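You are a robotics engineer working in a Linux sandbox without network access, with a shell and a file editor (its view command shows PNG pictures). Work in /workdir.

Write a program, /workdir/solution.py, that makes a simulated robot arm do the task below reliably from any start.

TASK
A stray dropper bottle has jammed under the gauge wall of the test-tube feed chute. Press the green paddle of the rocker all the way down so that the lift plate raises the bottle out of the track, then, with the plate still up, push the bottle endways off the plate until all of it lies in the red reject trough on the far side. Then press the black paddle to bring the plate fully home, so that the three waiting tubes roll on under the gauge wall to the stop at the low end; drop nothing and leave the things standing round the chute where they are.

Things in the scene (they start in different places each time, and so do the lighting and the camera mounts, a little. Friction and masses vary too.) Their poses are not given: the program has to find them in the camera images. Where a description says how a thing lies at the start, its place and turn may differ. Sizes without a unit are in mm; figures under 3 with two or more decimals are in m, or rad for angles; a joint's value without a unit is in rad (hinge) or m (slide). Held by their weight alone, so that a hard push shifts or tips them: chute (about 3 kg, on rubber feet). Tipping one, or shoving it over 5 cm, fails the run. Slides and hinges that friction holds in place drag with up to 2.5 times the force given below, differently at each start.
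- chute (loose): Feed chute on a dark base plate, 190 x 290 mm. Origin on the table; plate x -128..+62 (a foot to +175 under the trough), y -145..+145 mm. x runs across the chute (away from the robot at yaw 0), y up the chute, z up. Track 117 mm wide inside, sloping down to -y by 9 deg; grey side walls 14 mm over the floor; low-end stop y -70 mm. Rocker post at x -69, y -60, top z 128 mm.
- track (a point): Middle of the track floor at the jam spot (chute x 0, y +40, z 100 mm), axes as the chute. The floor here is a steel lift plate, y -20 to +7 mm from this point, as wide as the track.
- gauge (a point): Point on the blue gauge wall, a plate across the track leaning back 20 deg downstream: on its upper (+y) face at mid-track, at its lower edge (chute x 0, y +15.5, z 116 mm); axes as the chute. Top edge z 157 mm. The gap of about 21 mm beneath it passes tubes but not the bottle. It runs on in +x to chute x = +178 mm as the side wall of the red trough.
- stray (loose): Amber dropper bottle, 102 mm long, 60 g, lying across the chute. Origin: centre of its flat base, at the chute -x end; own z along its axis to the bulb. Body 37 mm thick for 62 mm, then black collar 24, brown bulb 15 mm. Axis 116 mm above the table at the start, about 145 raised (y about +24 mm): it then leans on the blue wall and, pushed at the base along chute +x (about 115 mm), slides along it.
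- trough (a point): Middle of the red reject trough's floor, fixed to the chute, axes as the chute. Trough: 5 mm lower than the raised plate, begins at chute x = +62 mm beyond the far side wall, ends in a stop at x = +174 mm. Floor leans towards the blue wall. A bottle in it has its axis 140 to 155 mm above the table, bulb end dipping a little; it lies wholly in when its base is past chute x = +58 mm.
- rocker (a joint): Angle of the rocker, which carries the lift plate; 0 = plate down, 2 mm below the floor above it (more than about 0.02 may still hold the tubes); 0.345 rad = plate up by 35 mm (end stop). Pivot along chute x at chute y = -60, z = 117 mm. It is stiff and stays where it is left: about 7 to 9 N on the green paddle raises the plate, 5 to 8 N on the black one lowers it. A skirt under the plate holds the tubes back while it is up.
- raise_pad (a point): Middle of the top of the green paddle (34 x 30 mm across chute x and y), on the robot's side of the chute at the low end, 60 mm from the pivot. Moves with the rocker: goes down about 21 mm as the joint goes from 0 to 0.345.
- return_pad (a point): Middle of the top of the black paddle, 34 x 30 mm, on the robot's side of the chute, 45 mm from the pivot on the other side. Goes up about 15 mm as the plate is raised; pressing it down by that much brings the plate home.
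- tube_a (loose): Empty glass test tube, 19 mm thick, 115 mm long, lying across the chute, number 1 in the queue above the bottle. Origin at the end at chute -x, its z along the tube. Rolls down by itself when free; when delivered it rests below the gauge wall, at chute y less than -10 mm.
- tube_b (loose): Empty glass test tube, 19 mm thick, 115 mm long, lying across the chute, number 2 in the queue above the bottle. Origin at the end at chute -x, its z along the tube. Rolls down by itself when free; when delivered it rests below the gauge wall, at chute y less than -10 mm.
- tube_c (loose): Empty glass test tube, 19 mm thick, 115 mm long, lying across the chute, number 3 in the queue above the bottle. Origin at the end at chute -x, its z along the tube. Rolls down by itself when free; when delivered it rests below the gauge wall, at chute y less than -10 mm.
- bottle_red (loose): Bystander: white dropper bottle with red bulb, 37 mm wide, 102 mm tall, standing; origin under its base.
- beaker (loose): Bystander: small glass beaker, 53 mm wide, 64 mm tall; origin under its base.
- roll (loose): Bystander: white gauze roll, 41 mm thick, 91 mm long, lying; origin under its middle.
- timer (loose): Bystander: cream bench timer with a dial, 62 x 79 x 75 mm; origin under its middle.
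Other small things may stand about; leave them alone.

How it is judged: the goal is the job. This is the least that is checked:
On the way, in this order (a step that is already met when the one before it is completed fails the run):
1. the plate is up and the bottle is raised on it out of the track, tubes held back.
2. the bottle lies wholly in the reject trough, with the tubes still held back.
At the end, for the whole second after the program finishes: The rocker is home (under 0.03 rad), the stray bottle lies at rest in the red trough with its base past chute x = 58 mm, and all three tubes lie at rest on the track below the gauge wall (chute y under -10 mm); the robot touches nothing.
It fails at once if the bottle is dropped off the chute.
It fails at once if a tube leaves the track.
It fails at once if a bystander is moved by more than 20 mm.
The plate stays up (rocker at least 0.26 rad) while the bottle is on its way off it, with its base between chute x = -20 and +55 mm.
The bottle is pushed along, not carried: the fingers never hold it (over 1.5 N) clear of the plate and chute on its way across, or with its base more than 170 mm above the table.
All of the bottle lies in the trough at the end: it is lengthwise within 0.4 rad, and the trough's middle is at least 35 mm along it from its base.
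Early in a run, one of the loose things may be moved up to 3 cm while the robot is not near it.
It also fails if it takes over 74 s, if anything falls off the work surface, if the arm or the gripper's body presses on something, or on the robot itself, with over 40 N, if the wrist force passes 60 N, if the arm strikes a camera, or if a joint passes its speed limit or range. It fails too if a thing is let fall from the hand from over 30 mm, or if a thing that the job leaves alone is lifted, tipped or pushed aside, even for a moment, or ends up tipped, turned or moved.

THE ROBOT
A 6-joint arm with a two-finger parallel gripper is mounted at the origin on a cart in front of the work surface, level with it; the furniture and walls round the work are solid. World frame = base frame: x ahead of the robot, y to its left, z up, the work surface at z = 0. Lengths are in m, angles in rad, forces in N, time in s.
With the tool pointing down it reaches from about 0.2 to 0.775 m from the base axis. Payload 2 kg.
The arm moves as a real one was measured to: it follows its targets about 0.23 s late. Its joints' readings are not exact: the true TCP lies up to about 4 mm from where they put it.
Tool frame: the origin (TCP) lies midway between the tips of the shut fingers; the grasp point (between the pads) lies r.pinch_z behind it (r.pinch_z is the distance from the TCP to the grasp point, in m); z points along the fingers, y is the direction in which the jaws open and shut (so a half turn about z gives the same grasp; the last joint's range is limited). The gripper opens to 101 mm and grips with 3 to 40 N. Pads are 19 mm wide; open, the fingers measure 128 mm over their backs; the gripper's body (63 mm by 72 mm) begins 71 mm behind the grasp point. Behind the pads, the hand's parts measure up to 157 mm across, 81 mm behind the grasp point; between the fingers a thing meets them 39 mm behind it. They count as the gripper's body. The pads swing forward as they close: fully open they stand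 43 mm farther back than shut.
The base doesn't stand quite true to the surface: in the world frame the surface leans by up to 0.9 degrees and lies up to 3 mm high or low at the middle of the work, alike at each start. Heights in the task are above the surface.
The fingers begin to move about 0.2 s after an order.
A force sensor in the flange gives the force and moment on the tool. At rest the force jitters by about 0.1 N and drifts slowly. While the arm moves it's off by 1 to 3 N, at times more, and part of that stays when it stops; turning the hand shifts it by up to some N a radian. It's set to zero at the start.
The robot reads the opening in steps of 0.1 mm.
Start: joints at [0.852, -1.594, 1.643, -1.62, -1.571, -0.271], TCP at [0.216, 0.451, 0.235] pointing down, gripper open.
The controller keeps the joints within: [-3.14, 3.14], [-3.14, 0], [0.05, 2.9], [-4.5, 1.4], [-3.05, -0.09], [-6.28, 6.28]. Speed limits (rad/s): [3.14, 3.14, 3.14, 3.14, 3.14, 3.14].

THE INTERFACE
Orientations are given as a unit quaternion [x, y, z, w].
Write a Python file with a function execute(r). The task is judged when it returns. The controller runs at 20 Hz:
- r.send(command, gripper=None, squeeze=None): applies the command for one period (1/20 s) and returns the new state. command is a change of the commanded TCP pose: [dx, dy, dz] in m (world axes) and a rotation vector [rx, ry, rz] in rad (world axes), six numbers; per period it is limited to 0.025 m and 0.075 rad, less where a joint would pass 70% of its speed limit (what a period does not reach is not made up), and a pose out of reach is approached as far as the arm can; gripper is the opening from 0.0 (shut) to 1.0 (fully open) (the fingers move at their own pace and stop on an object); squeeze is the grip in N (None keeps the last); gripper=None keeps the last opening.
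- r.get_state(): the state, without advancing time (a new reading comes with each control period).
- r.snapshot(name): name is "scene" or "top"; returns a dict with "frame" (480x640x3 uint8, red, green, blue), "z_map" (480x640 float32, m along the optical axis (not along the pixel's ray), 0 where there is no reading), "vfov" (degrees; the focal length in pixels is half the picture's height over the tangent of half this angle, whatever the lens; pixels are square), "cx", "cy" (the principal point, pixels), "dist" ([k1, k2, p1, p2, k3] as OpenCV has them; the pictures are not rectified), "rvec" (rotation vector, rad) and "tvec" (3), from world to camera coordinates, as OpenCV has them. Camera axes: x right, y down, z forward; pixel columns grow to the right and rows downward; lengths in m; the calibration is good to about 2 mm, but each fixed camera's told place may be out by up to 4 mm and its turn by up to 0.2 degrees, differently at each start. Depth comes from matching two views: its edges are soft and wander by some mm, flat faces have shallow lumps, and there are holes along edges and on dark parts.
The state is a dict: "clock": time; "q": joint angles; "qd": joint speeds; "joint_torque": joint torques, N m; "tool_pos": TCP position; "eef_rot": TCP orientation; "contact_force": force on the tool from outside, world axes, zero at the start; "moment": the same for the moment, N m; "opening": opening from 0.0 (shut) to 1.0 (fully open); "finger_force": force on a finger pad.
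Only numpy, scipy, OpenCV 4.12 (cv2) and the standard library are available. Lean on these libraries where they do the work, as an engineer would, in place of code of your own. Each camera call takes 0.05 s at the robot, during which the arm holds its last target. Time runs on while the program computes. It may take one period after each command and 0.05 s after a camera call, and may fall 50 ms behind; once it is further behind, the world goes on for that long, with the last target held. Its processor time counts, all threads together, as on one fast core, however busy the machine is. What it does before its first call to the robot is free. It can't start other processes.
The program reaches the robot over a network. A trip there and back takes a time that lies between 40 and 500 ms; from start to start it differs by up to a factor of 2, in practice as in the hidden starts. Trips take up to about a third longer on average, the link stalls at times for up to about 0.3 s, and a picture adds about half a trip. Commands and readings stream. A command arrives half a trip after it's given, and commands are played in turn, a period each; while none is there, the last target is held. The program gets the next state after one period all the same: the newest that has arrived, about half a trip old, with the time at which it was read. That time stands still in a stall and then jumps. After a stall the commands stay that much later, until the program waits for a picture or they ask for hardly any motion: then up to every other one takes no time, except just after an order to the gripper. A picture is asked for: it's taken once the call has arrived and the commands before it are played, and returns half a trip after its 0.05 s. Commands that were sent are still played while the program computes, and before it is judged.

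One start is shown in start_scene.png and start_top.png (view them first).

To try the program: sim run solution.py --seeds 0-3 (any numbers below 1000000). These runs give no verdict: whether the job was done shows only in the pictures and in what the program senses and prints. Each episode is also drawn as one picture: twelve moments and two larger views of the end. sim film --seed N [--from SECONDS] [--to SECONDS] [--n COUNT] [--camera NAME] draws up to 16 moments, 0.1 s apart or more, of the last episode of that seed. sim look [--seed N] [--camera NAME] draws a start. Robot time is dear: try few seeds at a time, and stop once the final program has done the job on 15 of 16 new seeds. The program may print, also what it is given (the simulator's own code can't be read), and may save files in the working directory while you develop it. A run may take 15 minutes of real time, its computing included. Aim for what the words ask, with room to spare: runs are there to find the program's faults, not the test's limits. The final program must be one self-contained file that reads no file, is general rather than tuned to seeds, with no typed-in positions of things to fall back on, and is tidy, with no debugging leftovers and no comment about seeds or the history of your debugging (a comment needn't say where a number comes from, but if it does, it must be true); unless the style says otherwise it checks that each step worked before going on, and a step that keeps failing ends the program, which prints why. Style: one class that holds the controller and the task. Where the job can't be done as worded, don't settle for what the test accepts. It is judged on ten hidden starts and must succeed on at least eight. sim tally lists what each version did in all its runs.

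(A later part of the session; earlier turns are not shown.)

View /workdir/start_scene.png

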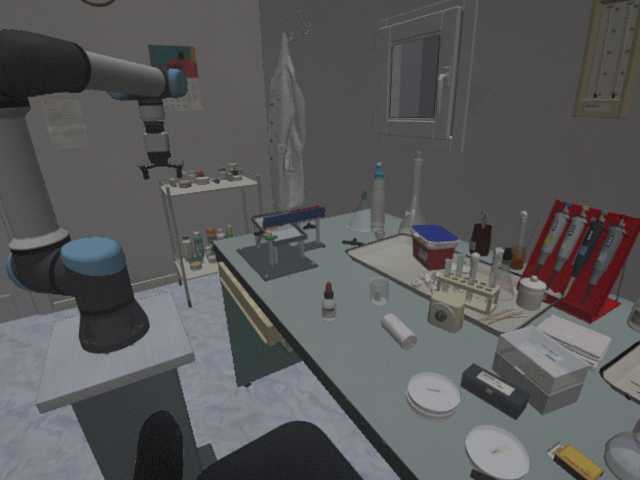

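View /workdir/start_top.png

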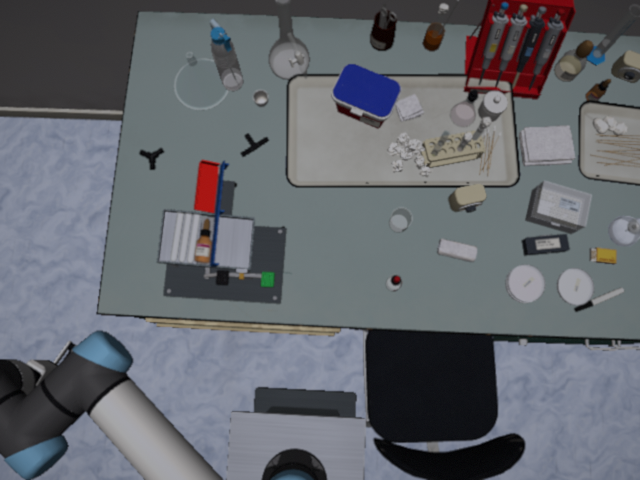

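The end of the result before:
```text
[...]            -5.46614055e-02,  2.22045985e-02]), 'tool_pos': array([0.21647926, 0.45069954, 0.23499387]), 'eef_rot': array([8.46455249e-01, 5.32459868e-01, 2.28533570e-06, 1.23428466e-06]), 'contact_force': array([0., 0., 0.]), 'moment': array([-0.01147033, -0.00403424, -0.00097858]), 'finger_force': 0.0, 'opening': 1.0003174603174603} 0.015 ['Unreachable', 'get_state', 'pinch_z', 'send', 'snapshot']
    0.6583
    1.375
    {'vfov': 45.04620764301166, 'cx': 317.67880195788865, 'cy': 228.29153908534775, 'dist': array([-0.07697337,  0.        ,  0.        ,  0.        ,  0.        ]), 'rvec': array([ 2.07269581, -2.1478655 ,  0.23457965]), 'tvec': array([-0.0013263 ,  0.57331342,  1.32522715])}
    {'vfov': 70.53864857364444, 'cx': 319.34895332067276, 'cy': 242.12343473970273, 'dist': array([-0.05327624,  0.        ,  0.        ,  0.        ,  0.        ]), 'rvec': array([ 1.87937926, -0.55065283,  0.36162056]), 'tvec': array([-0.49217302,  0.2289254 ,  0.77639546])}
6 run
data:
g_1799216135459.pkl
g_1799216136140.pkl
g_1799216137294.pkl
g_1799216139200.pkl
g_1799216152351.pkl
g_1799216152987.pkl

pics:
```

```bash
cd /workdir; cat > v.py <<'E'
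import numpy as np,cv2,pickle,glob
from scipy.spatial.transform import Rotation as R
def K(s):
    f=240/np.tan(np.radians(s['vfov'])/2); return np.array([[f,0,s['cx']],[0,f,s['cy']],[0,0,1]])
def proj(s,P): return cv2.projectPoints(np.asarray(P,float).reshape(-1,3),s['rvec'],s['tvec'],K(s),s['dist'])[0].reshape(-1,2)
def cloud(s,z=None):
    z=s['z_map'] if z is None else z
    u,v=np.meshgrid(np.arange(640.),np.arange(480.))
    n=cv2.undistortPoints(np.stack([u,v],-1).reshape(-1,1,2),K(s),s['dist']).reshape(480,640,2)
    P=np.dstack([n*z[...,None],z]); Rm=cv2.Rodrigues(s['rvec'])[0]
    return (P-s['tvec'])@Rm
G=[pickle.load(open(f,'rb')) for f in sorted(glob.glob('data/g_*.pkl'))]
if __name__=='__main__':
  rows=[];rows2=[];rows3=[]
  for g in G:
    s=g['top'][0]; f=s['frame'].astype(int)
    print(-cv2.Rodrigues(s['rvec'])[0].T@s['tvec'], -cv2.Rodrigues(g['scene'][0]['rvec'])[0].T@g['scene'][0]['tvec'])
    rows.append(s['frame'][...,::-1])
    rows2.append(g['scene'][0]['frame'][...,::-1])
  cv2.imwrite('a.png',np.vstack([np.hstack(rows[:3]),np.hstack(rows[3:])]))
  cv2.imwrite('b.png',np.vstack([np.hstack(rows2[:3]),np.hstack(rows2[3:])]))
E
python3 v.py
```

View /workdir/a.png

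View /workdir/b.png

```text
[ 0.30271089 -0.00739951  1.38885091] [ 0.09042494 -0.81646571  0.49028387]
[0.30046372 0.00406331 1.39167967] [ 0.07511495 -0.83429363  0.48582064]
[ 0.3027326  -0.01438565  1.41086671] [ 0.08000645 -0.8248922   0.5004541 ]
[ 0.28725382 -0.01380688  1.41553859] [ 0.07110052 -0.83614126  0.49641073]
[ 0.30418273 -0.00792692  1.38625335] [ 0.08619257 -0.81276665  0.50987885]
[ 0.27697069 -0.00781307  1.4170897 ] [ 0.07917443 -0.80750639  0.4889743 ]
```

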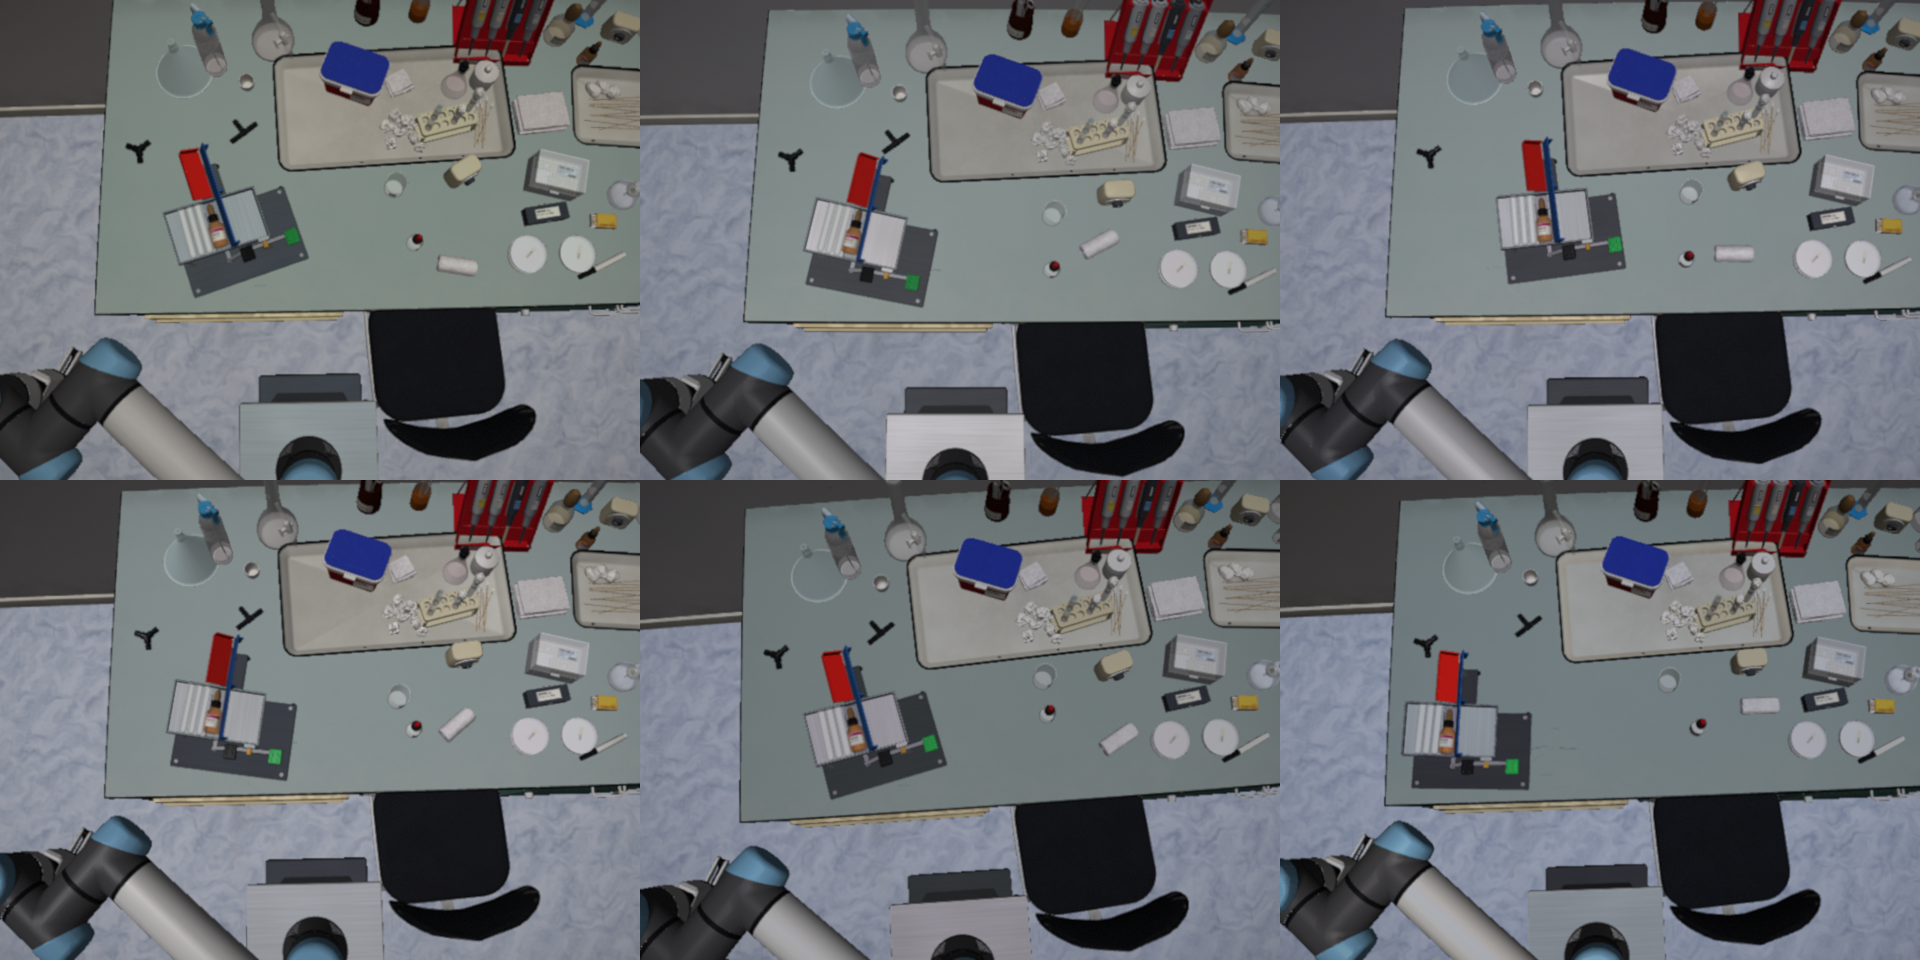

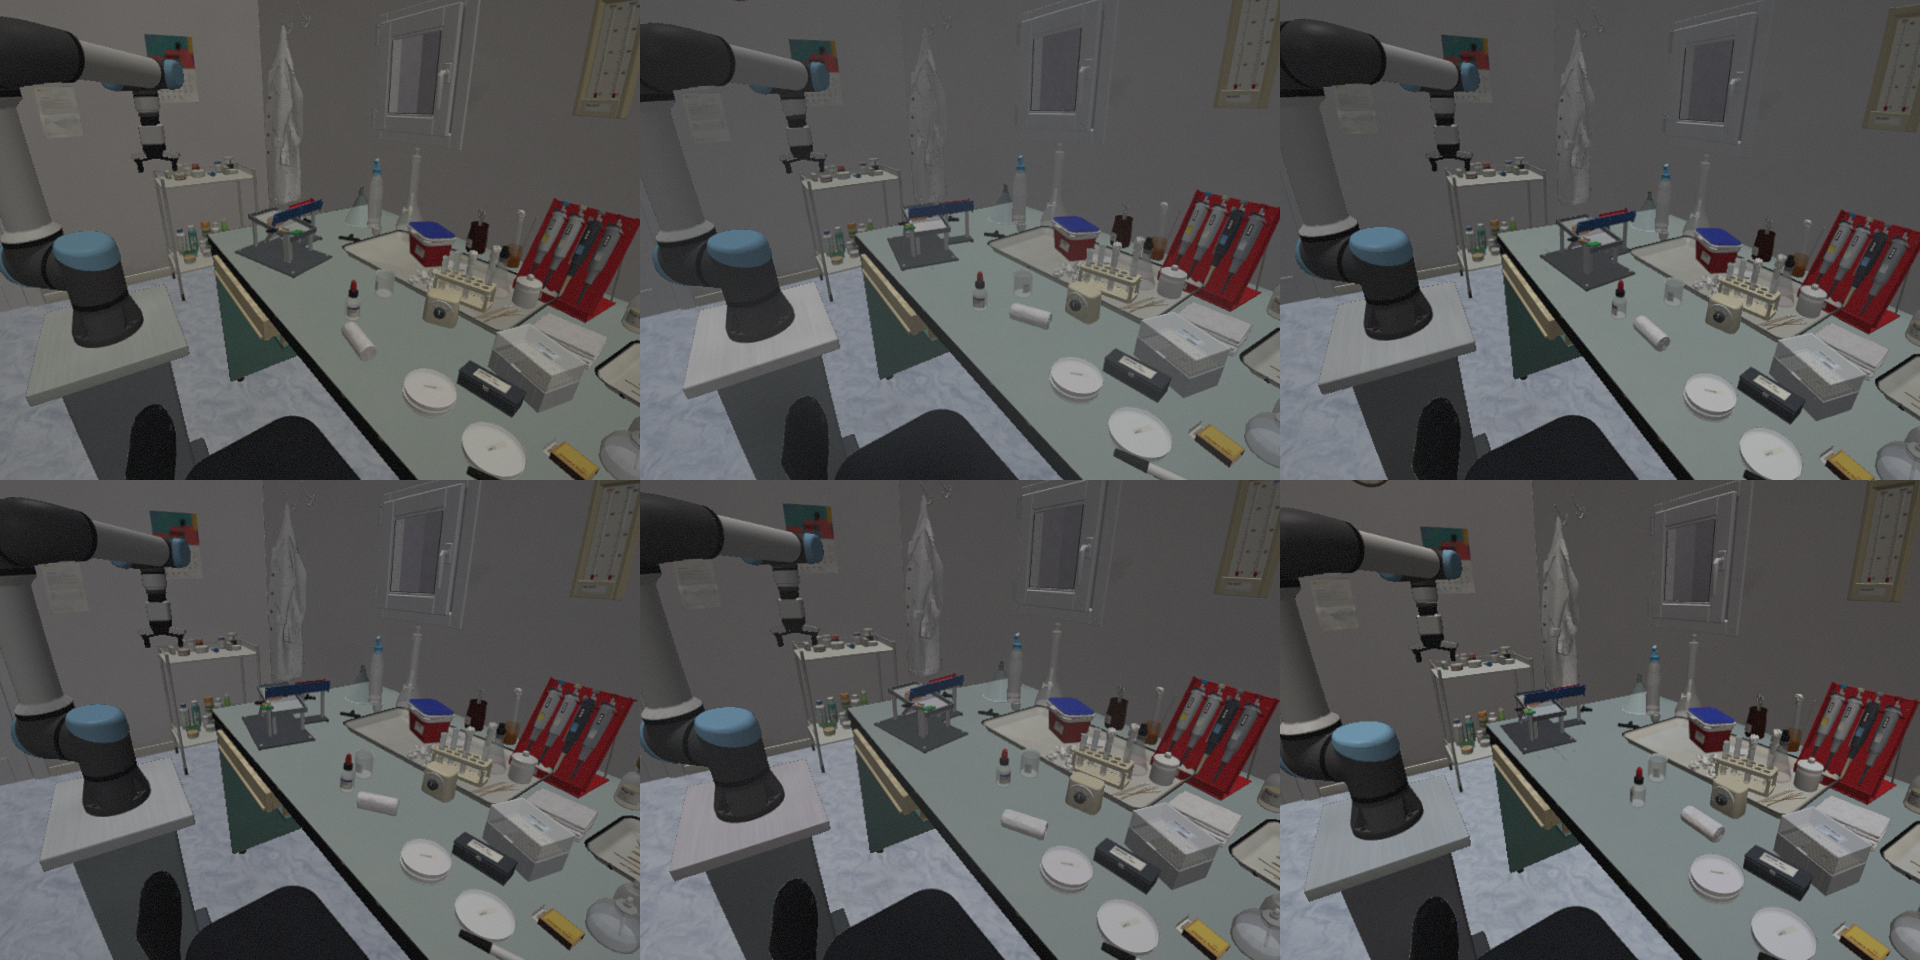

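```bash
cd /workdir; cat > v2.py <<'E'
from v import *
rows=[]
for i in [0,1,5]:
    g=G[i]; s=g['top'][0]
    fr=np.mean([t['frame'] for t in g['top']],0).astype(np.uint8)
    hsv=cv2.cvtColor(fr,cv2.COLOR_RGB2HSV)
    m=(hsv[...,0]>50)&(hsv[...,0]<80)&(hsv[...,1]>130)
    v,u=np.nonzero(m); u=int(np.median(u)); v=int(np.median(v))
    sl=np.s_[v-130:v+60,u-140:u+30]
    P=cloud(s); h=np.clip(P[...,2]/0.18*255+10,0,255).astype(np.uint8); c=cv2.applyColorMap(h,cv2.COLORMAP_TURBO); c[s['z_map']==0]=0
    print(np.median(P[m],0), np.std(s['z_map'][sl]-g['top'][1]['z_map'][sl]), np.median(np.abs(s['z_map'][sl]-g['top'][1]['z_map'][sl])))
    rows.append(np.vstack([cv2.resize(cv2.convertScaleAbs(fr[sl][...,::-1],alpha=1.3),None,fx=4,fy=4,interpolation=cv2.INTER_CUBIC),cv2.resize(c[sl],None,fx=4,fy=4,interpolation=0)]))
cv2.imwrite('a.png',np.hstack(rows))
rows=[]
for i in [0,1,5]:
    g=G[i]; fr=np.mean([t['frame'] for t in g['scene']],0).astype(np.uint8)
    rows.append(cv2.resize(cv2.convertScaleAbs(fr[180:290,215:345,::-1],alpha=1.6),None,fx=5,fy=5,interpolation=cv2.INTER_CUBIC))
cv2.imwrite('b.png',np.hstack(rows))
E
python3 v2.py; sim look --seed 0 --camera help; sim look --seed 0
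```

View /workdir/a.png

View /workdir/b.png

```text
[0.51790174 0.02960342 0.12890682] 0.27064005 0.003333807
[0.4436501  0.09023043 0.13093863] 0.32710782 0.0034189224
[0.43034431 0.17219186 0.12822355] 0.39307305 0.003768921
picture: /workdir/pics/look_2.png
refused: cameras: scene, top
```

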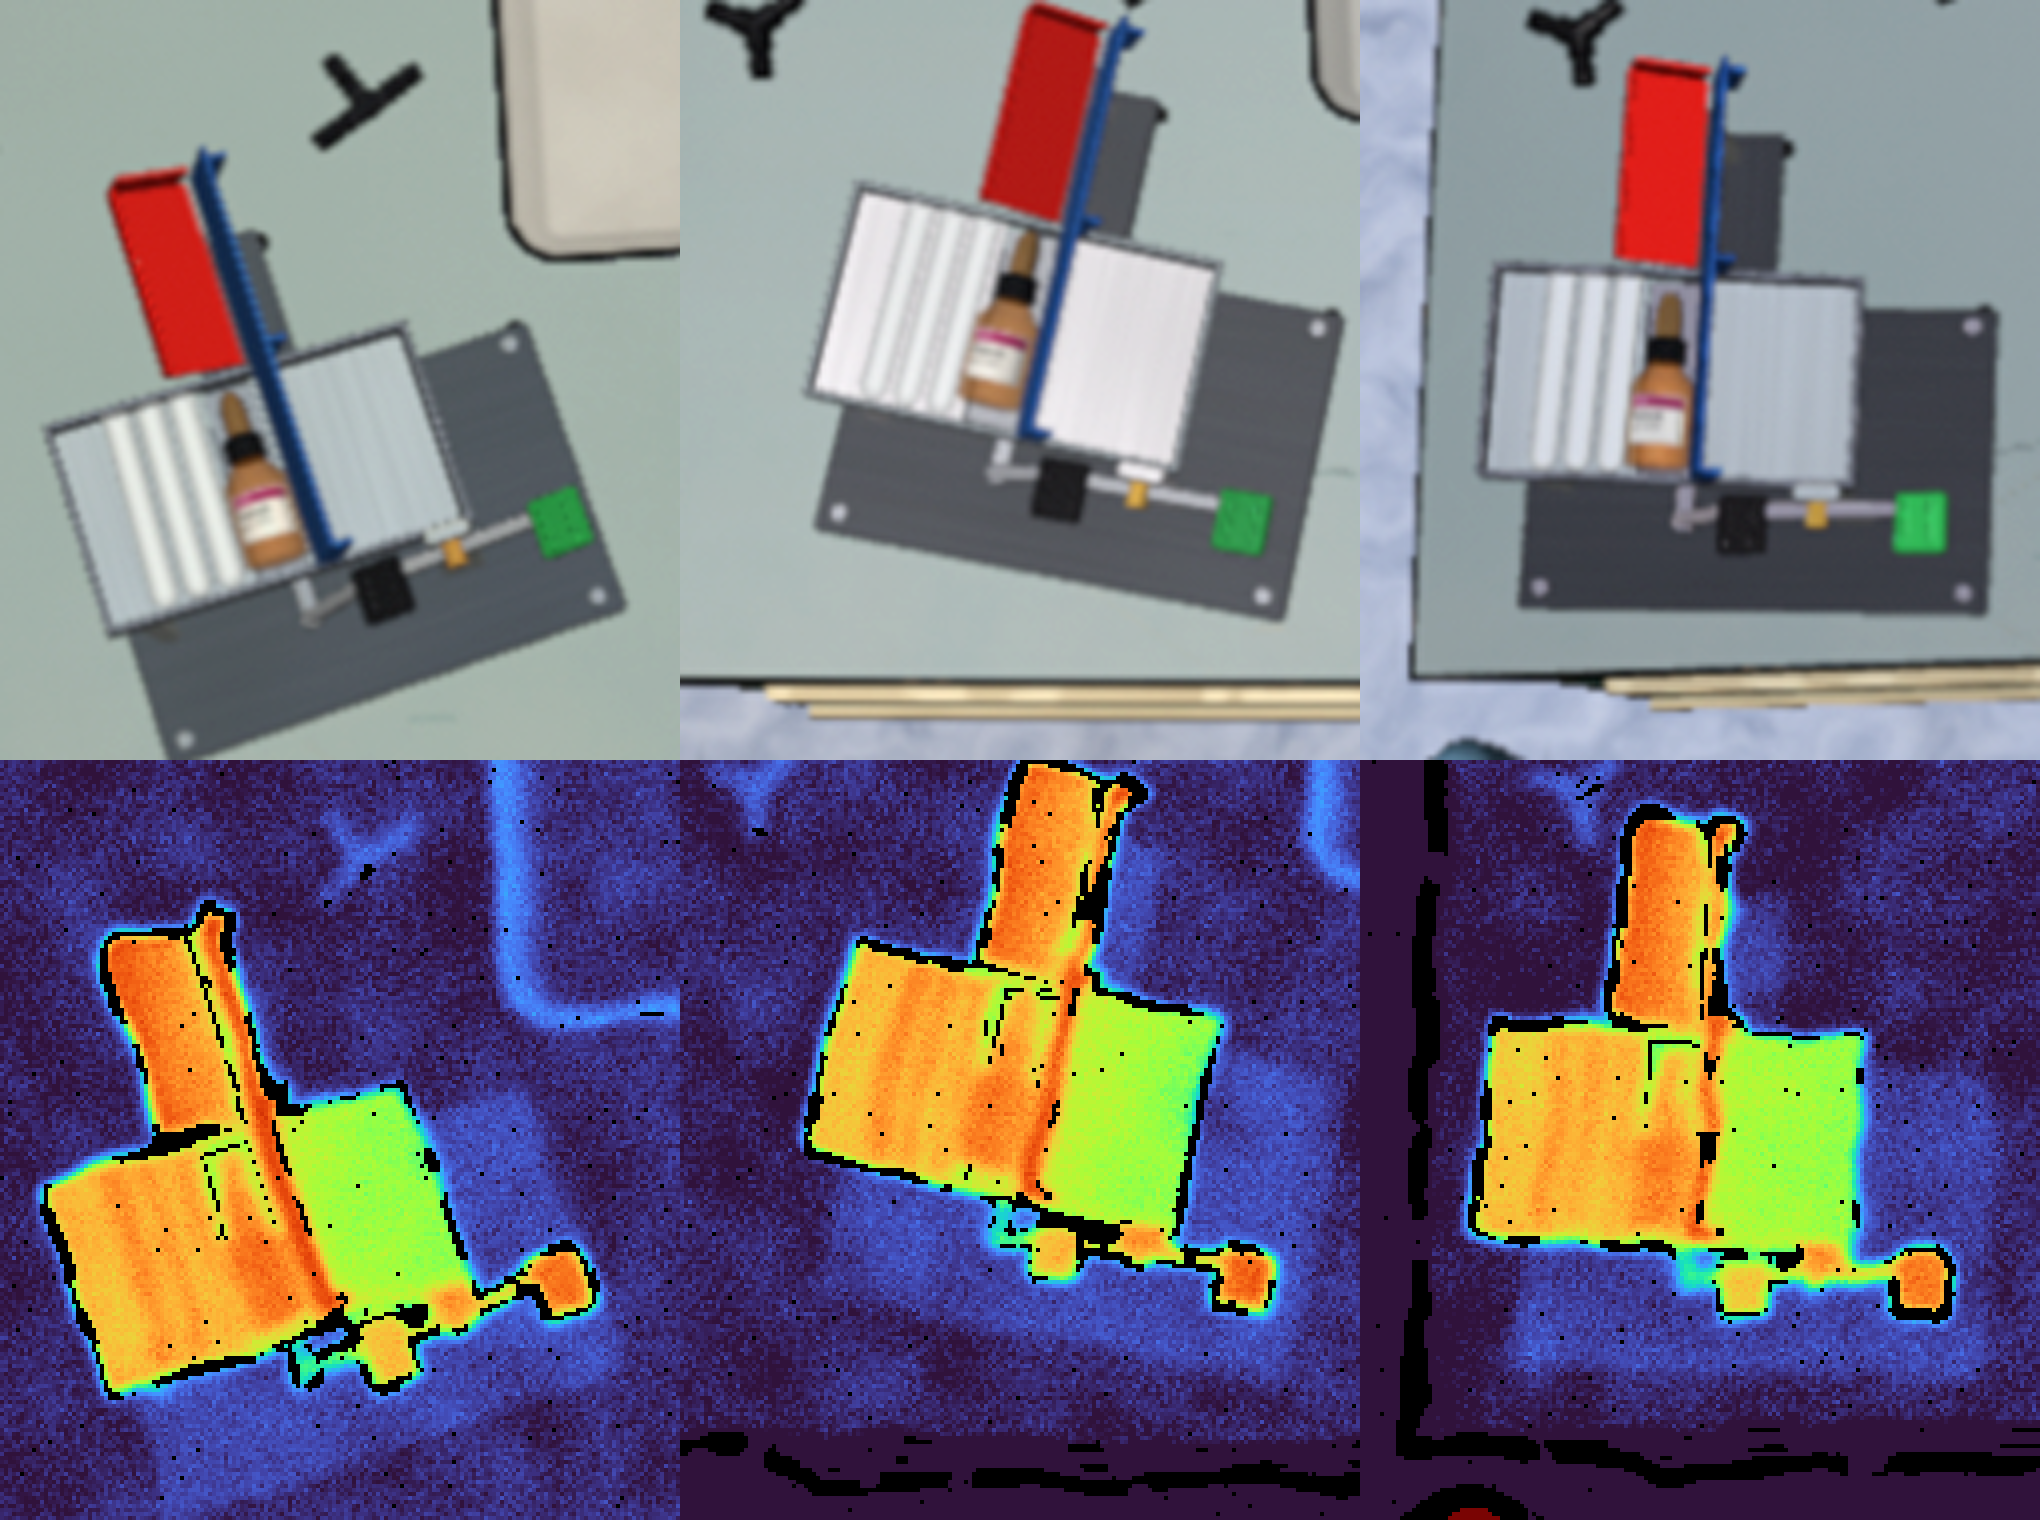

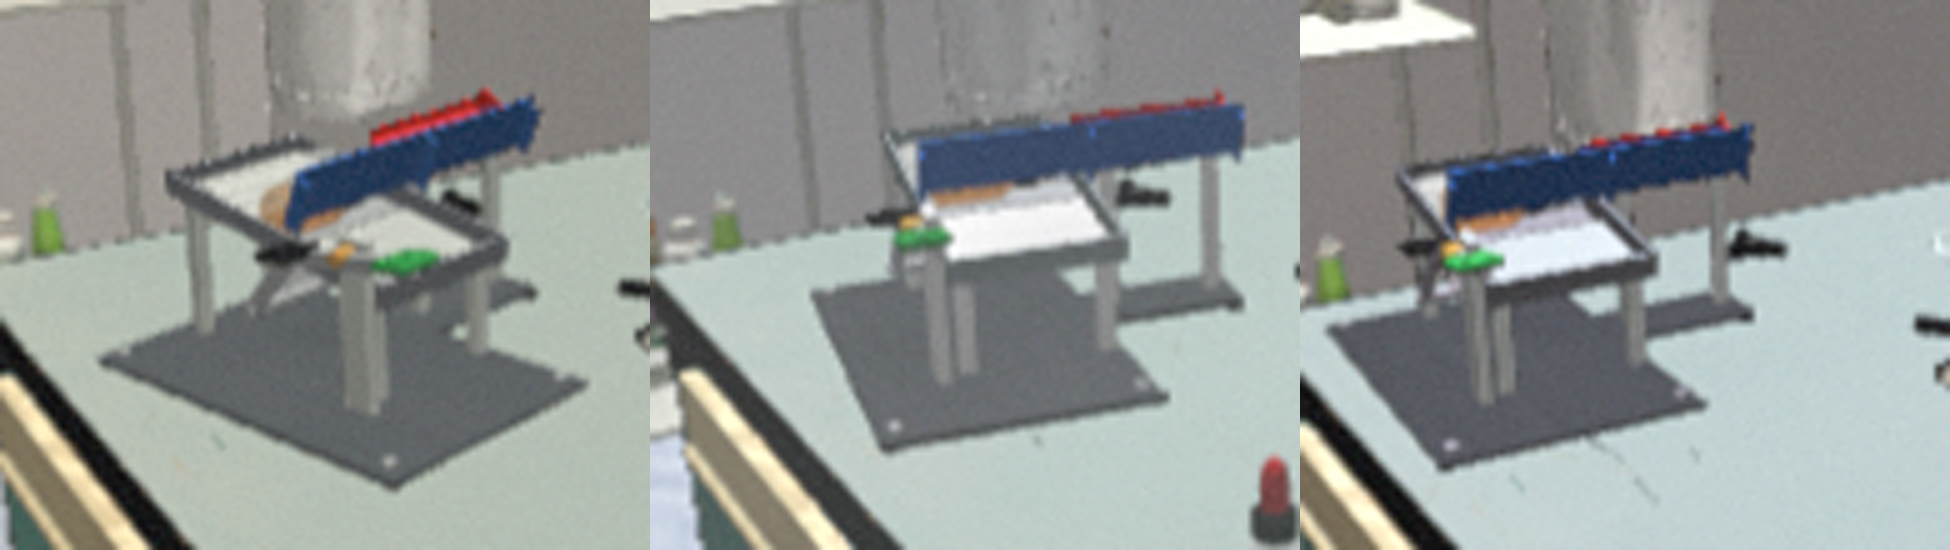

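```bash
cd /workdir; cat > v3.py <<'E'
from v import *
from scipy.optimize import least_squares
from scipy.ndimage import map_coordinates as mc
def table(s):
    P=cloud(s); m=(s['z_map']>0)&(abs(P[...,2])<0.015)&(P[...,0]>0.36)&(P[...,0]<0.8)&(abs(P[...,1])<0.42)
    Q=P[m]; A=np.c_[Q[:,:2],np.ones(len(Q))]
    return least_squares(lambda c:A@c-Q[:,2],np.zeros(3),loss='cauchy',f_scale=0.002).x
def W(pose,pl,p):
    n=np.array([-pl[0],-pl[1],1]);n/=np.linalg.norm(n)
    ex=np.array([np.cos(pose[2]),np.sin(pose[2]),0]);ex-=n*(n@ex);ex/=np.linalg.norm(ex)
    return np.asarray(p)@np.array([ex,np.cross(n,ex),n])+[pose[0],pose[1],pl@[pose[0],pose[1],1]]
def fit(g):
    s=g['top'][0]; fr=np.mean([t['frame'] for t in g['top']],0); pl=table(s); P=cloud(s)
    f=fr; ok=(P[...,2]>0.1)&(P[...,2]<0.17)&(P[...,1]>-0.05)&(P[...,0]<0.8)&(s['z_map']>0)
    gr=np.median(P[ok&(f[...,1]>1.6*f[...,0])&(f[...,1]>1.4*f[...,2])],0); rd=np.median(P[ok&(f[...,0]>3*f[...,1])],0)
    d=rd-gr; yaw=np.arctan2(d[1],d[0])-np.arctan2(155,208)
    pose=np.array([0,0,yaw]); pose[:2]=gr[:2]-W(pose,pl,[-.09,-.12,0])[:2]
    gy=fr.mean(2)
    E=[([-.128,y,.006],[-1,0,0]) for y in np.linspace(-.13,.13,30)]+[([x,-.145,.006],[0,-1,0]) for x in np.linspace(-.115,.045,20)]+[([.062,y,.008],[1,0,0]) for y in np.linspace(-.12,-.06,10)]+[([x,.145,.008],[0,1,0]) for x in np.linspace(-.115,-.06,10)]
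    p=np.array([e[0] for e in E]);n=np.array([e[1] for e in E])
    for w in [.012,.008,.006,.006]:
        t=np.linspace(-w,w,41); uv=proj(s,W(pose,pl,(p[:,None]+n[:,None]*t[:,None]).reshape(-1,3)))
        I=mc(gy,uv.T[::-1],order=1).reshape(len(p),-1); D=np.maximum(np.diff(I,axis=1),0)**2; off=(D*(t[1:]+t[:-1])/2).sum(1)/D.sum(1)
        A=np.c_[n[:,:2],-p[:,1]*n[:,0]+p[:,0]*n[:,1]]
        x=least_squares(lambda c:A@c-off,np.zeros(3),loss='soft_l1',f_scale=.001).x
        pose[:2]=W(pose,pl,[x[0],x[1],0])[:2]; pose[2]+=x[2]
    res=(A@x-off)*1e3
    return pose,pl,[res[a:b].mean().round(1) for a,b in[(0,30),(30,50),(50,60),(60,70)]]
def rect(s,fr,pose,pl,z,sc=3):
    X,Y=np.meshgrid(np.arange(200,-140,-1/sc),np.arange(160,-160,-1/sc),indexing='ij')
    uv=proj(s,W(pose,pl,np.stack([X,Y,X*0+z],-1).reshape(-1,3)/1e3)).reshape(*X.shape,2).astype(np.float32)
    im=cv2.convertScaleAbs(cv2.remap(fr.astype(np.uint8),uv[...,0],uv[...,1],cv2.INTER_CUBIC)[...,::-1],alpha=1.3)
    for x in range(-120,200,20): cv2.line(im,(0,(200-x)*sc),(999,(200-x)*sc),(0,255,255),1); cv2.putText(im,str(x),(0,(200-x)*sc),0,.45,(0,0,0))
    for y in range(-140,160,20): cv2.line(im,((160-y)*sc,0),((160-y)*sc,1200),(0,255,255),1); cv2.putText(im,str(y),((160-y)*sc,12),0,.45,(0,0,0))
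    return im
if __name__=='__main__':
  ims=[]
  for g in G:
    pose,pl,res=fit(g); print(pose.round(4),pl.round(4),(pl@[.55,.2,1]).round(4),res)
    s=g['top'][0]; fr=np.mean([t['frame'] for t in g['top']],0)
    ims.append(rect(s,fr,pose,pl,129))
    o=W(pose,pl,[0,0,0]);Rm=W(pose,pl,np.eye(3))-o
    Z=np.array([t['z_map'] for t in g['top']]); Z=np.where((Z>0).all(0),Z.mean(0),0)
    C=(cloud(s,Z)-o)@Rm.T*1e3; f=fr; ok=(Z>0)&(abs(C[...,0]-25)<170)&(abs(C[...,1])<160)&(C[...,2]>90)
    for nm,m in dict(green=(f[...,1]>1.6*f[...,0])&(f[...,1]>1.4*f[...,2]),red=(f[...,0]>3*f[...,1])&(C[...,0]>50),black=(f.max(2)<40)&(C[...,0]<-65),blue=f[...,2]>2*f[...,0],collar=(f.max(2)<40)&(abs(C[...,0])<40)&(C[...,1]>15)).items():
        m=ok&m; me=cv2.erode(m.astype(np.uint8),np.ones((5,5)))>0
        print('  ',nm,m.sum(),C[m].mean(0).round(1),C[me].mean(0).round(1) if me.any() else '')
    m=ok&(f[...,0]>3*f[...,1])&(abs(C[...,0]-115)<40); m=cv2.erode(m.astype(np.uint8),np.ones((5,5)))>0;print('   trough',np.polyfit(C[m][:,1]-35,C[m][:,2],1))
    m=ok&(abs(C[...,0])<40)&(abs(C[...,1]+38)<20);print('   floor err',np.mean(C[m][:,2]-(100+(C[m][:,1]-40)*.1584)))
  cv2.imwrite('a.png',np.hstack([ims[0],ims[5]]))
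E
python3 v3.py
```

View /workdir/a.png

```text
[0.5609 0.1739 0.3215] [ 0.0008 -0.0031 -0.0011] -0.0013 [np.float64(0.0), np.float64(0.1), np.float64(-0.0), np.float64(0.3)]
   green 156 [ -84.  -121.1  126.2] [ -84.9 -121.3  132.5]
   red 895 [123.1  38.9 126.3] [121.3  38.5 127.9]
   black 98 [-86.  -20.4 109.3] [-90.2 -21.7 115.2]
   blue 418 [ 59.1   5.8 133.6] [ 57.1   1.3 148.1]
   collar 48 [ 15.3  31.8 122.3] [ 14.9  30.4 125.3]
   trough [  0.48207201 125.66539853]
   floor err -0.11049283560203094
[ 0.5525  0.1952 -0.1937] [ 0.0017 -0.0054 -0.0012] -0.0013 [np.float64(-0.0), np.float64(-0.0), np.float64(-0.0), np.float64(-0.1)]
   green 114 [ -83.5 -119.3  127.9] [ -84.7 -119.6  134.7]
   red 898 [121.5  40.2 124.7] [119.4  39.7 126.5]
   black 41 [-90.6 -15.8 108.2] [-94.2 -18.5 114.2]
   blue 212 [ 47.8   7.8 130.4] 
   collar 42 [ 21.   31.6 120.1] [ 21.   32.4 124.8]
   trough [  0.58960252 124.77762387]
   floor err 0.8193351115000482
[0.5811 0.0746 0.121 ] [ 0.0007 -0.0093  0.0015] 0.0 [np.float64(0.1), np.float64(0.1), np.float64(-0.0), np.float64(0.1)]
   green 122 [ -84.8 -118.7  127.1] [ -84.1 -119.8  133.7]
   red 859 [122.1  38.8 125.6] [120.2  38.3 127.1]
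   black 113 [-85.2 -14.6 110.2] [-94.2 -18.3 117. ]
   blue 445 [ 58.2   6.3 134.9] [ 66.1   5.7 141.5]
   collar 23 [ 13.1  31.8 121.3] 
   trough [  0.50816444 125.32963628]
   floor err 0.666064476812692
[ 0.5442  0.1842 -0.1511] [ 0.0021 -0.0036  0.008 ] 0.0084 [np.float64(0.2), np.float64(0.5), np.float64(0.5), np.float64(1.6)]
   green 109 [ -84.3 -119.7  124. ] [ -84.4 -122.1  132.2]
   red 838 [120.4  38.5 124.5] [122.   38.2 127.6]
   black 4 [-82.9 -21.5 104.1] 
   blue 245 [ 56.4   7.5 129.5] 
   collar 37 [ 18.4  31.5 118.9] [ 18.1  30.7 122.8]
   trough [  0.67537079 125.2560615 ]
   floor err 1.1724310420839374
[0.555  0.1767 0.2191] [ 0.0018 -0.0038  0.0013] 0.0015 [np.float64(0.2), np.float64(0.5), np.float64(0.7), np.float64(1.5)]
   green 149 [ -82.4 -120.8  123.9] [ -85.3 -119.6  133.4]
   red 881 [122.7  37.6 124.5] [124.   37.4 126.8]
   black 109 [-83.8 -14.9 106.5] [-79.9  -8.8 109.5]
   blue 441 [ 51.9   5.9 131.7] [ 57.5   4.5 139. ]
   collar 8 [ 12.9  30.3 119.2] 
   trough [  0.69045025 125.34468602]
   floor err 1.253222473347222
[ 0.5242  0.2915 -0.0444] [-0.0001 -0.0055 -0.0016] -0.0027 [np.float64(0.1), np.float64(0.3), np.float64(0.5), np.float64(0.5)]
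   green 145 [ -84.6 -120.   126.8] [ -85.9 -120.4  131.8]
   red 911 [119.9  38.5 127.2] [119.4  35.9 128.4]
   black 105 [-87.2 -16.1 106.7] [-86.6 -18.  112.9]
   blue 162 [ 58.    8.3 126.8] 
   collar 30 [ 14.3  32.6 118.1] 
   trough [  0.71646288 127.08139778]
   floor err 1.3247895527714428
```

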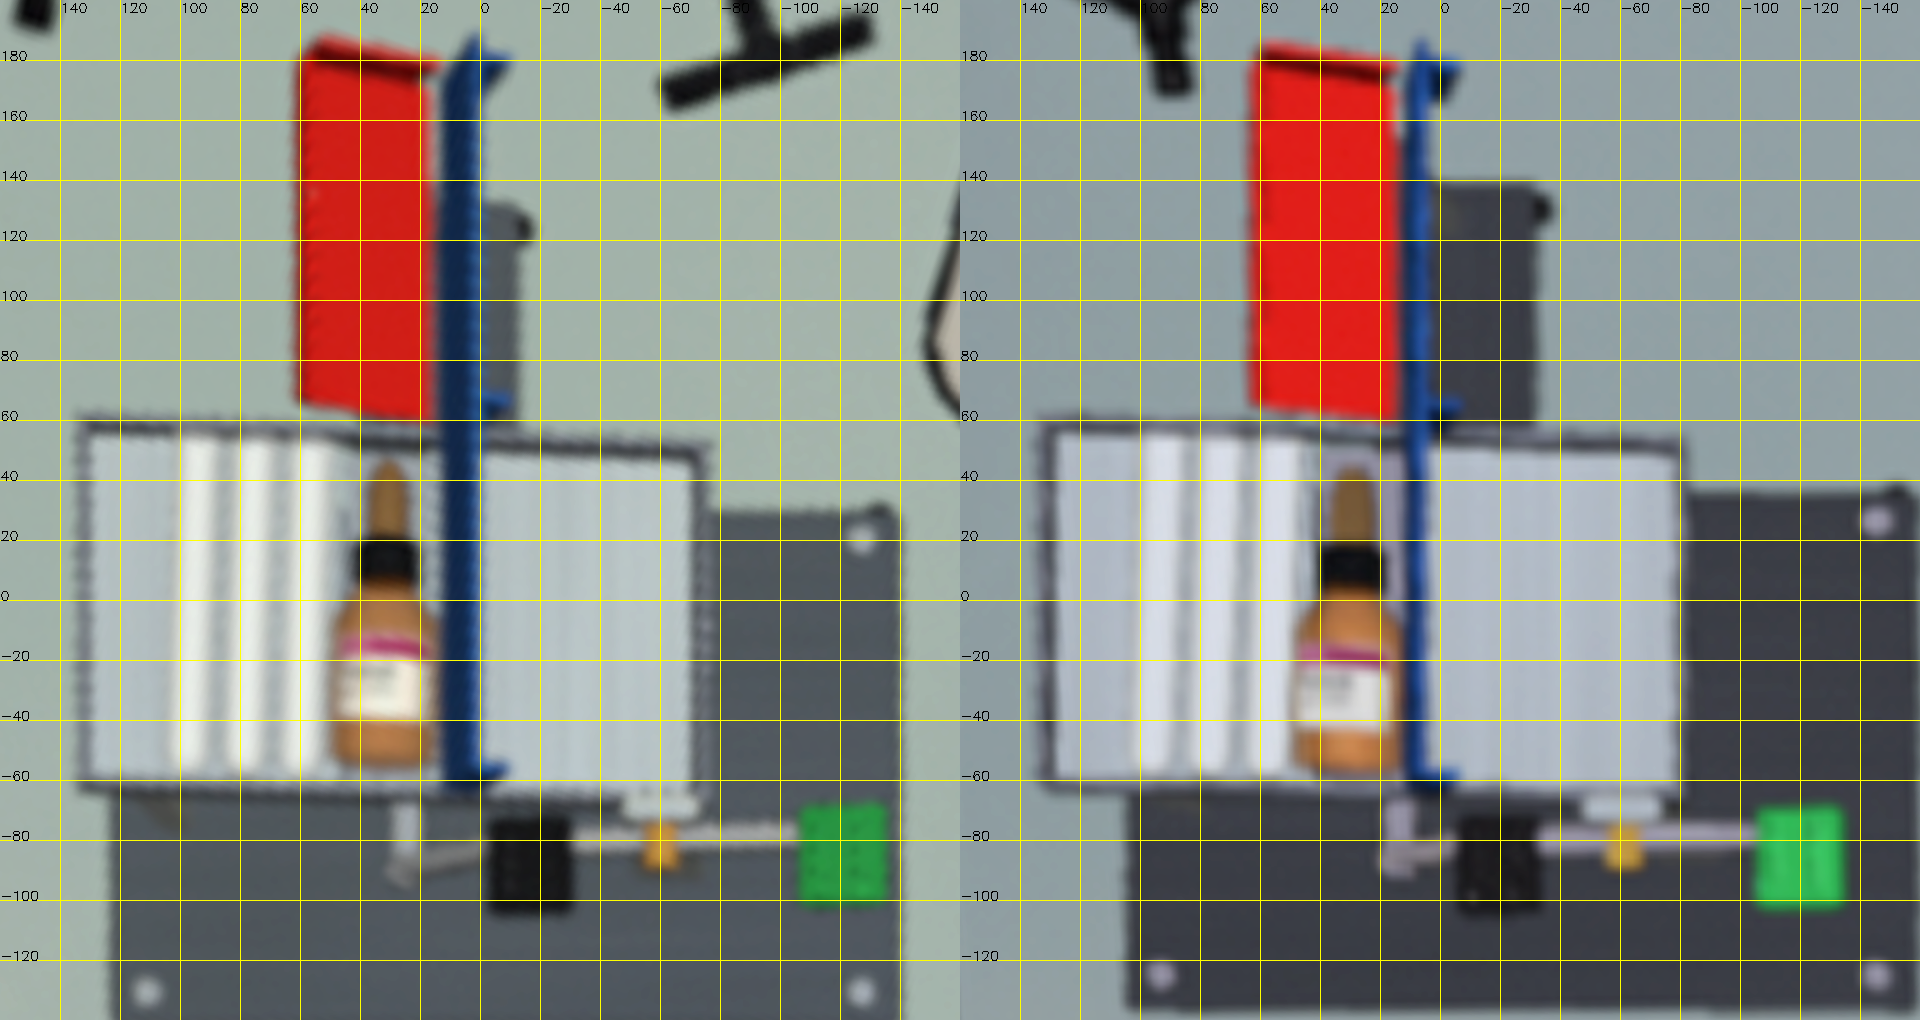

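```bash
cd /workdir; sed -e '/^G=/,$d' v.py > lib.py; sed -e '1d' -e '/^def rect/,$d' v3.py >> lib.py; cat lib.py > exp1.py; cat >> exp1.py <<'E'
def execute(r):
    s=r.get_state(); st={'p':s['tool_pos'].copy(),'R':R.from_quat(s['eef_rot'])}; log=[]; pics={}
    def send(d,**k):
        s=r.send(d,**k); log.append(np.r_[s['clock'],st['p'],s['tool_pos'],s['contact_force'],s['opening']]); return s
    def move(p,Rn=None,v=.25):
        Rn=st['R'] if Rn is None else Rn
        d=np.r_[p-st['p'],(Rn*st['R'].inv()).as_rotvec()]; n=int(max(np.linalg.norm(d[:3])/v*20*1.57,np.linalg.norm(d[3:])/.06*1.57,2))+1
        for w in np.diff(.5-.5*np.cos(np.linspace(0,np.pi,n+1))): st['p']=st['p']+d[:3]*w; send(d*w)
        st['R']=Rn
    def wait(n):
        for i in range(n): s=send(np.zeros(6))
        return s
    down=lambda a:R.from_euler('z',a)*R.from_quat([1,0,0,0])
    send(np.zeros(6),gripper=0.,squeeze=40)
    move(np.array([.36,.1,.3]),down(np.pi/2),.4)
    move(np.array([.30,-.42,.33]),v=.4); wait(12); pics['g1']=r.snapshot('scene')
    move(st['p'],down(0.4)); wait(12); pics['g2']=r.snapshot('scene')
    move(st['p'],down(np.pi/2+.4)); wait(12); pics['g3']=r.snapshot('scene')
    move(np.array([.40,-.1,.22]),down(np.pi/2),v=.4); wait(10)
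    pics['l0']=[r.snapshot('top')]; pose,pl,res=fit({'top':pics['l0']}); print(pose,pl,res)
    move(W(pose,pl,[-.085,-.122,.15]),down(np.pi/2+pose[2])); s=wait(15); f0=s['contact_force']
    pics['h']=r.snapshot('top'); pics['hs']=r.snapshot('scene')
    i0=len(log)
    for i in range(200):
        st['p']=st['p']+[0,0,-.0003]; s=send([0,0,-.0003,0,0,0])
        if (s['contact_force']-f0)[2]>27: break
    wait(14)
    move(W(pose,pl,[-.085,-.122,.19]),v=.1); 
    for l in log[i0::2]: print(l[0].round(2),(l[1:7]*1e3).round(1),l[7:].round(1))
    move(W(pose,pl,[-.12,-.24,.2]));wait(10)
    pics['l1']=[r.snapshot('top')];pics['s1']=r.snapshot('scene')
    pickle.dump((log,pics,pose,pl),open('data/e1.pkl','wb'))
E
sim run exp1.py --seeds 0
```

```text
seed 0: ran (25.17 s)
  peaks (forces smoothed over 0.04 s; joint_speed as a share of its limit): {'wrist_N': 55.89, 'joint_speed': 0.45}
  printed:
    [ 0.55252369  0.19516925 -0.19384095] [ 0.00136386 -0.00501596 -0.00105911] [np.float64(-0.0), np.float64(-0.0), np.float64(-0.0), np.float64(-0.1)]
    14.18 [445.4  92.6 148.8 445.4  92.6 149.1] [-1.4 -0.   0.2 -0. ]
    14.28 [445.4  92.6 148.2 445.4  92.6 149.1] [-1.7  0.   0.  -0. ]
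    14.38 [445.4  92.6 147.6 445.4  92.6 149. ] [-1.6 -0.2 -0.1 -0. ]
    14.48 [445.4  92.6 147.  445.4  92.6 148.6] [-1.6  0.   0.2 -0. ]
    14.58 [445.4  92.6 146.4 445.4  92.6 148.1] [-1.3  0.2 -0.3 -0. ]
    14.68 [445.4  92.6 145.8 445.4  92.6 147.6] [-1.6  0.2 -0.  -0. ]
    14.78 [445.4  92.6 145.2 445.4  92.6 147. ] [-1.6  0.1  0.3 -0. ]
    14.89 [445.4  92.6 144.6 445.4  92.6 146.4] [-1.5 -0.2  0.4 -0. ]
    14.99 [445.4  92.6 144.  445.4  92.6 145.8] [-1.3  0.1  0.2 -0. ]
    15.08 [445.4  92.6 143.4 445.4  92.6 145.2] [-1.8  0.5  0.3 -0. ]
    15.19 [445.4  92.6 142.8 445.4  92.6 144.6] [-1.3  0.4  0.4 -0. ]
    15.29 [445.4  92.6 142.2 445.4  92.6 144. ] [-1.6  0.4  0.2 -0. ]
    15.38 [445.4  92.6 141.6 445.4  92.6 143.4] [-1.6 -0.3  0.2 -0. ]
    15.49 [445.4  92.6 141.  445.4  92.6 142.8] [-1.7 -0.   0.2 -0. ]
    15.58 [445.4  92.6 140.4 445.4  92.6 142.2] [-1.4 -0.3  0.2 -0. ]
    15.68 [445.4  92.6 139.8 445.4  92.6 141.6] [-0.7  0.1  0.1 -0. ]
    15.78 [445.4  92.6 139.2 445.4  92.6 141. ] [-0.8  0.4  0.2 -0. ]
    15.89 [445.4  92.6 138.6 445.4  92.6 140.4] [-1.2  0.2  0.2 -0. ]
    15.99 [445.4  92.6 138.  445.4  92.6 139.8] [-1.6  0.4  0.4 -0. ]
    16.08 [445.4  92.6 137.4 445.4  92.6 139.2] [-1.1  0.   0.1 -0. ]
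    16.19 [445.4  92.6 136.8 445.4  92.6 138.6] [-0.9  0.4  0.1 -0. ]
    16.28 [445.4  92.6 136.2 445.5  92.6 138.1] [-2.7  0.2  3.9  0. ]
    16.39 [445.4  92.6 135.6 445.6  92.5 137.8] [-5.5 -0.2 10.5  0. ]
    16.48 [445.4  92.6 135.  445.6  92.4 137.3] [-5.2 -0.9 10.3  0. ]
    16.58 [445.4  92.6 134.4 445.6  92.3 136.7] [-5.7 -1.4 10.6  0. ]
    16.68 [445.4  92.6 133.8 445.5  92.2 136.1] [-6.4 -2.  10.5  0. ]
    16.79 [445.4  92.6 133.2 445.5  92.1 135.5] [-6.3 -3.2 10.3  0. ]
    16.88 [445.4  92.6 132.6 445.5  92.1 134.9] [-5.9 -3.8 11.1  0. ]
    16.99 [445.4  92.6 132.  445.5  92.  134.3] [-6.5 -4.9 11.1  0. ]
    17.08 [445.4  92.6 131.4 445.5  91.9 133.7] [-6.5 -5.3 11.7  0. ]
    17.19 [445.4  92.6 130.8 445.5  91.8 133.1] [-6.9 -6.  11.4  0. ]
    17.28 [445.4  92.6 130.2 445.5  91.7 132.5] [-7.2 -6.2 11.5  0. ]
    17.38 [445.4  92.6 129.6 445.4  91.7 131.9] [-7.2 -7.4 11.3  0. ]
    17.49 [445.4  92.6 129.  445.4  91.6 131.3] [-7.6 -8.1 11.1  0. ]
    17.58 [445.4  92.6 128.4 445.4  91.5 130.7] [-8.  -8.4 11.1  0. ]
    17.68 [445.4  92.6 127.8 445.4  91.4 130.1] [-8.6 -8.7 11.1  0. ]
    17.78 [445.4  92.6 127.2 445.4  91.4 129.5] [-8.1 -8.9 11.3  0. ]
    17.89 [445.4  92.6 126.6 445.4  91.4 128.9] [-7.6 -8.1 11.2  0. ]
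    17.98 [445.4  92.6 126.  445.4  91.4 128.3] [-8.2 -9.1 11.3  0. ]
    18.09 [445.4  92.6 125.4 445.4  91.3 127.7] [-8.1 -9.8 11.7  0. ]
    18.19 [445.4  92.6 124.8 445.4  91.3 127.1] [ -7.9 -10.1  11.3  -0. ]
    18.29 [445.4  92.6 124.2 445.4  91.3 126.5] [-6.9 -9.4 11.3 -0. ]
    18.38 [445.4  92.6 123.6 445.4  91.3 125.9] [-7.3 -9.8 11.7 -0. ]
    18.49 [445.4  92.6 123.  445.5  91.3 125.3] [ -8.  -10.4  12.8   0. ]
    18.58 [445.4  92.6 122.4 445.5  91.2 124.8] [ -8.4 -10.6  13.7   0. ]
    18.69 [445.4  92.6 121.8 445.5  91.2 124.2] [ -8.7 -10.7  13.4   0. ]
    18.78 [445.4  92.6 121.2 445.5  91.2 123.6] [ -8.6 -10.6  13.7   0. ]
    18.88 [445.4  92.6 120.6 445.5  91.2 123. ] [ -8.2 -10.9  13.6   0. ]
    18.98 [445.4  92.6 120.  445.5  91.2 122.4] [ -8.2 -11.5  13.2   0. ]
    19.09 [445.4  92.6 119.4 445.5  91.2 121.8] [ -8.4 -11.8  13.    0. ]
    19.19 [445.4  92.6 118.8 445.5  91.2 121.2] [ -8.5 -11.   13.2   0. ]
    19.29 [445.4  92.6 118.2 445.5  91.2 120.6] [ -8.4 -11.4  12.8   0. ]
    19.38 [445.4  92.6 117.6 445.5  91.2 120. ] [ -8.4 -11.1  12.9   0. ]
    19.49 [445.4  92.6 117.  445.5  91.2 119.4] [ -7.8 -11.4  12.8   0. ]
    19.58 [445.4  92.6 116.4 445.5  91.2 118.8] [ -7.6 -10.9  12.7   0. ]
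    19.68 [445.4  92.6 115.8 445.5  91.2 118.2] [ -7.9 -10.6  12.7   0. ]
    19.78 [445.4  92.6 115.2 445.5  91.2 117.6] [ -7.4 -10.6  12.9   0. ]
    19.89 [445.4  92.6 114.6 445.5  91.2 116.9] [ -7.9 -10.7  12.7   0. ]
    19.98 [445.4  92.6 114.  445.5  91.2 116.4] [ -7.8 -10.7  12.5   0. ]
    20.09 [445.4  92.6 113.4 445.5  91.2 115.7] [ -8.4 -10.5  15.9   0. ]
    20.18 [445.4  92.6 112.8 445.6  91.2 115.5] [-11.9 -10.7  23.7   0. ]
    20.28 [445.4  92.6 112.5 445.7  91.2 115.3] [-15.8 -11.3  31.9   0. ]
    20.38 [445.4  92.6 112.5 445.8  91.1 115.1] [-19.  -11.3  40.    0. ]
    20.48 [445.4  92.6 112.5 445.9  91.1 114.9] [-21.6 -11.5  45.4   0. ]
    20.58 [445.4  92.6 112.5 445.9  91.1 114.9] [-22.8 -11.4  48.1   0. ]
    20.68 [445.4  92.6 112.5 445.9  91.1 114.8] [-23.2 -11.8  49.4   0. ]
    20.78 [445.4  92.6 112.5 445.9  91.1 114.8] [-23.6 -11.7  49.6   0. ]
    20.89 [445.4  92.6 112.5 445.9  91.1 114.8] [-23.7 -11.9  49.9   0. ]
    20.99 [445.4  92.6 112.8 446.   91.1 114.8] [-23.7 -11.6  50.    0. ]
    21.08 [445.4  92.6 115.2 446.   91.1 114.8] [-23.7 -11.8  49.9   0. ]
    21.18 [445.4  92.6 119.8 445.9  91.1 114.9] [-21.8 -11.2  45.    0. ]
    21.28 [445.4  92.6 126.4 445.7  91.2 115.5] [-13.6 -10.3  24.2   0. ]
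    21.39 [445.4  92.6 134.5 445.5  92.3 117.2] [-1.6  0.7 -0.4 -0. ]
    21.48 [445.4  92.7 143.6 445.4  92.6 121.2] [-1.7  0.2 -0.5 -0. ]
    21.59 [445.4  92.7 153.2 445.4  92.6 128. ] [-1.5  0.5 -0.9 -0. ]
    21.68 [445.4  92.7 162.6 445.5  92.6 135.1] [-1.2  1.2 -0.6 -0. ]
    21.79 [445.4  92.7 171.3 445.5  92.6 144.5] [-1.4  1.3  0.1 -0. ]
    21.89 [445.4  92.8 178.7 445.6  92.7 153.6] [-1.3 -0.5 -0.4 -0. ]
    21.99 [445.4  92.8 184.3 445.6  92.7 162.5] [-1.5 -0.   0.5 -0. ]
    22.09 [445.4  92.8 187.9 445.6  92.7 170.7] [-1.3 -0.2  0.3 -0. ]
    22.18 [445.4  92.8 189.1 445.6  92.7 177.1] [-1.2  0.4 -0.9 -0. ]
seed 0 drawn, picture: /workdir/pics/film_7_0.png
1 run
```

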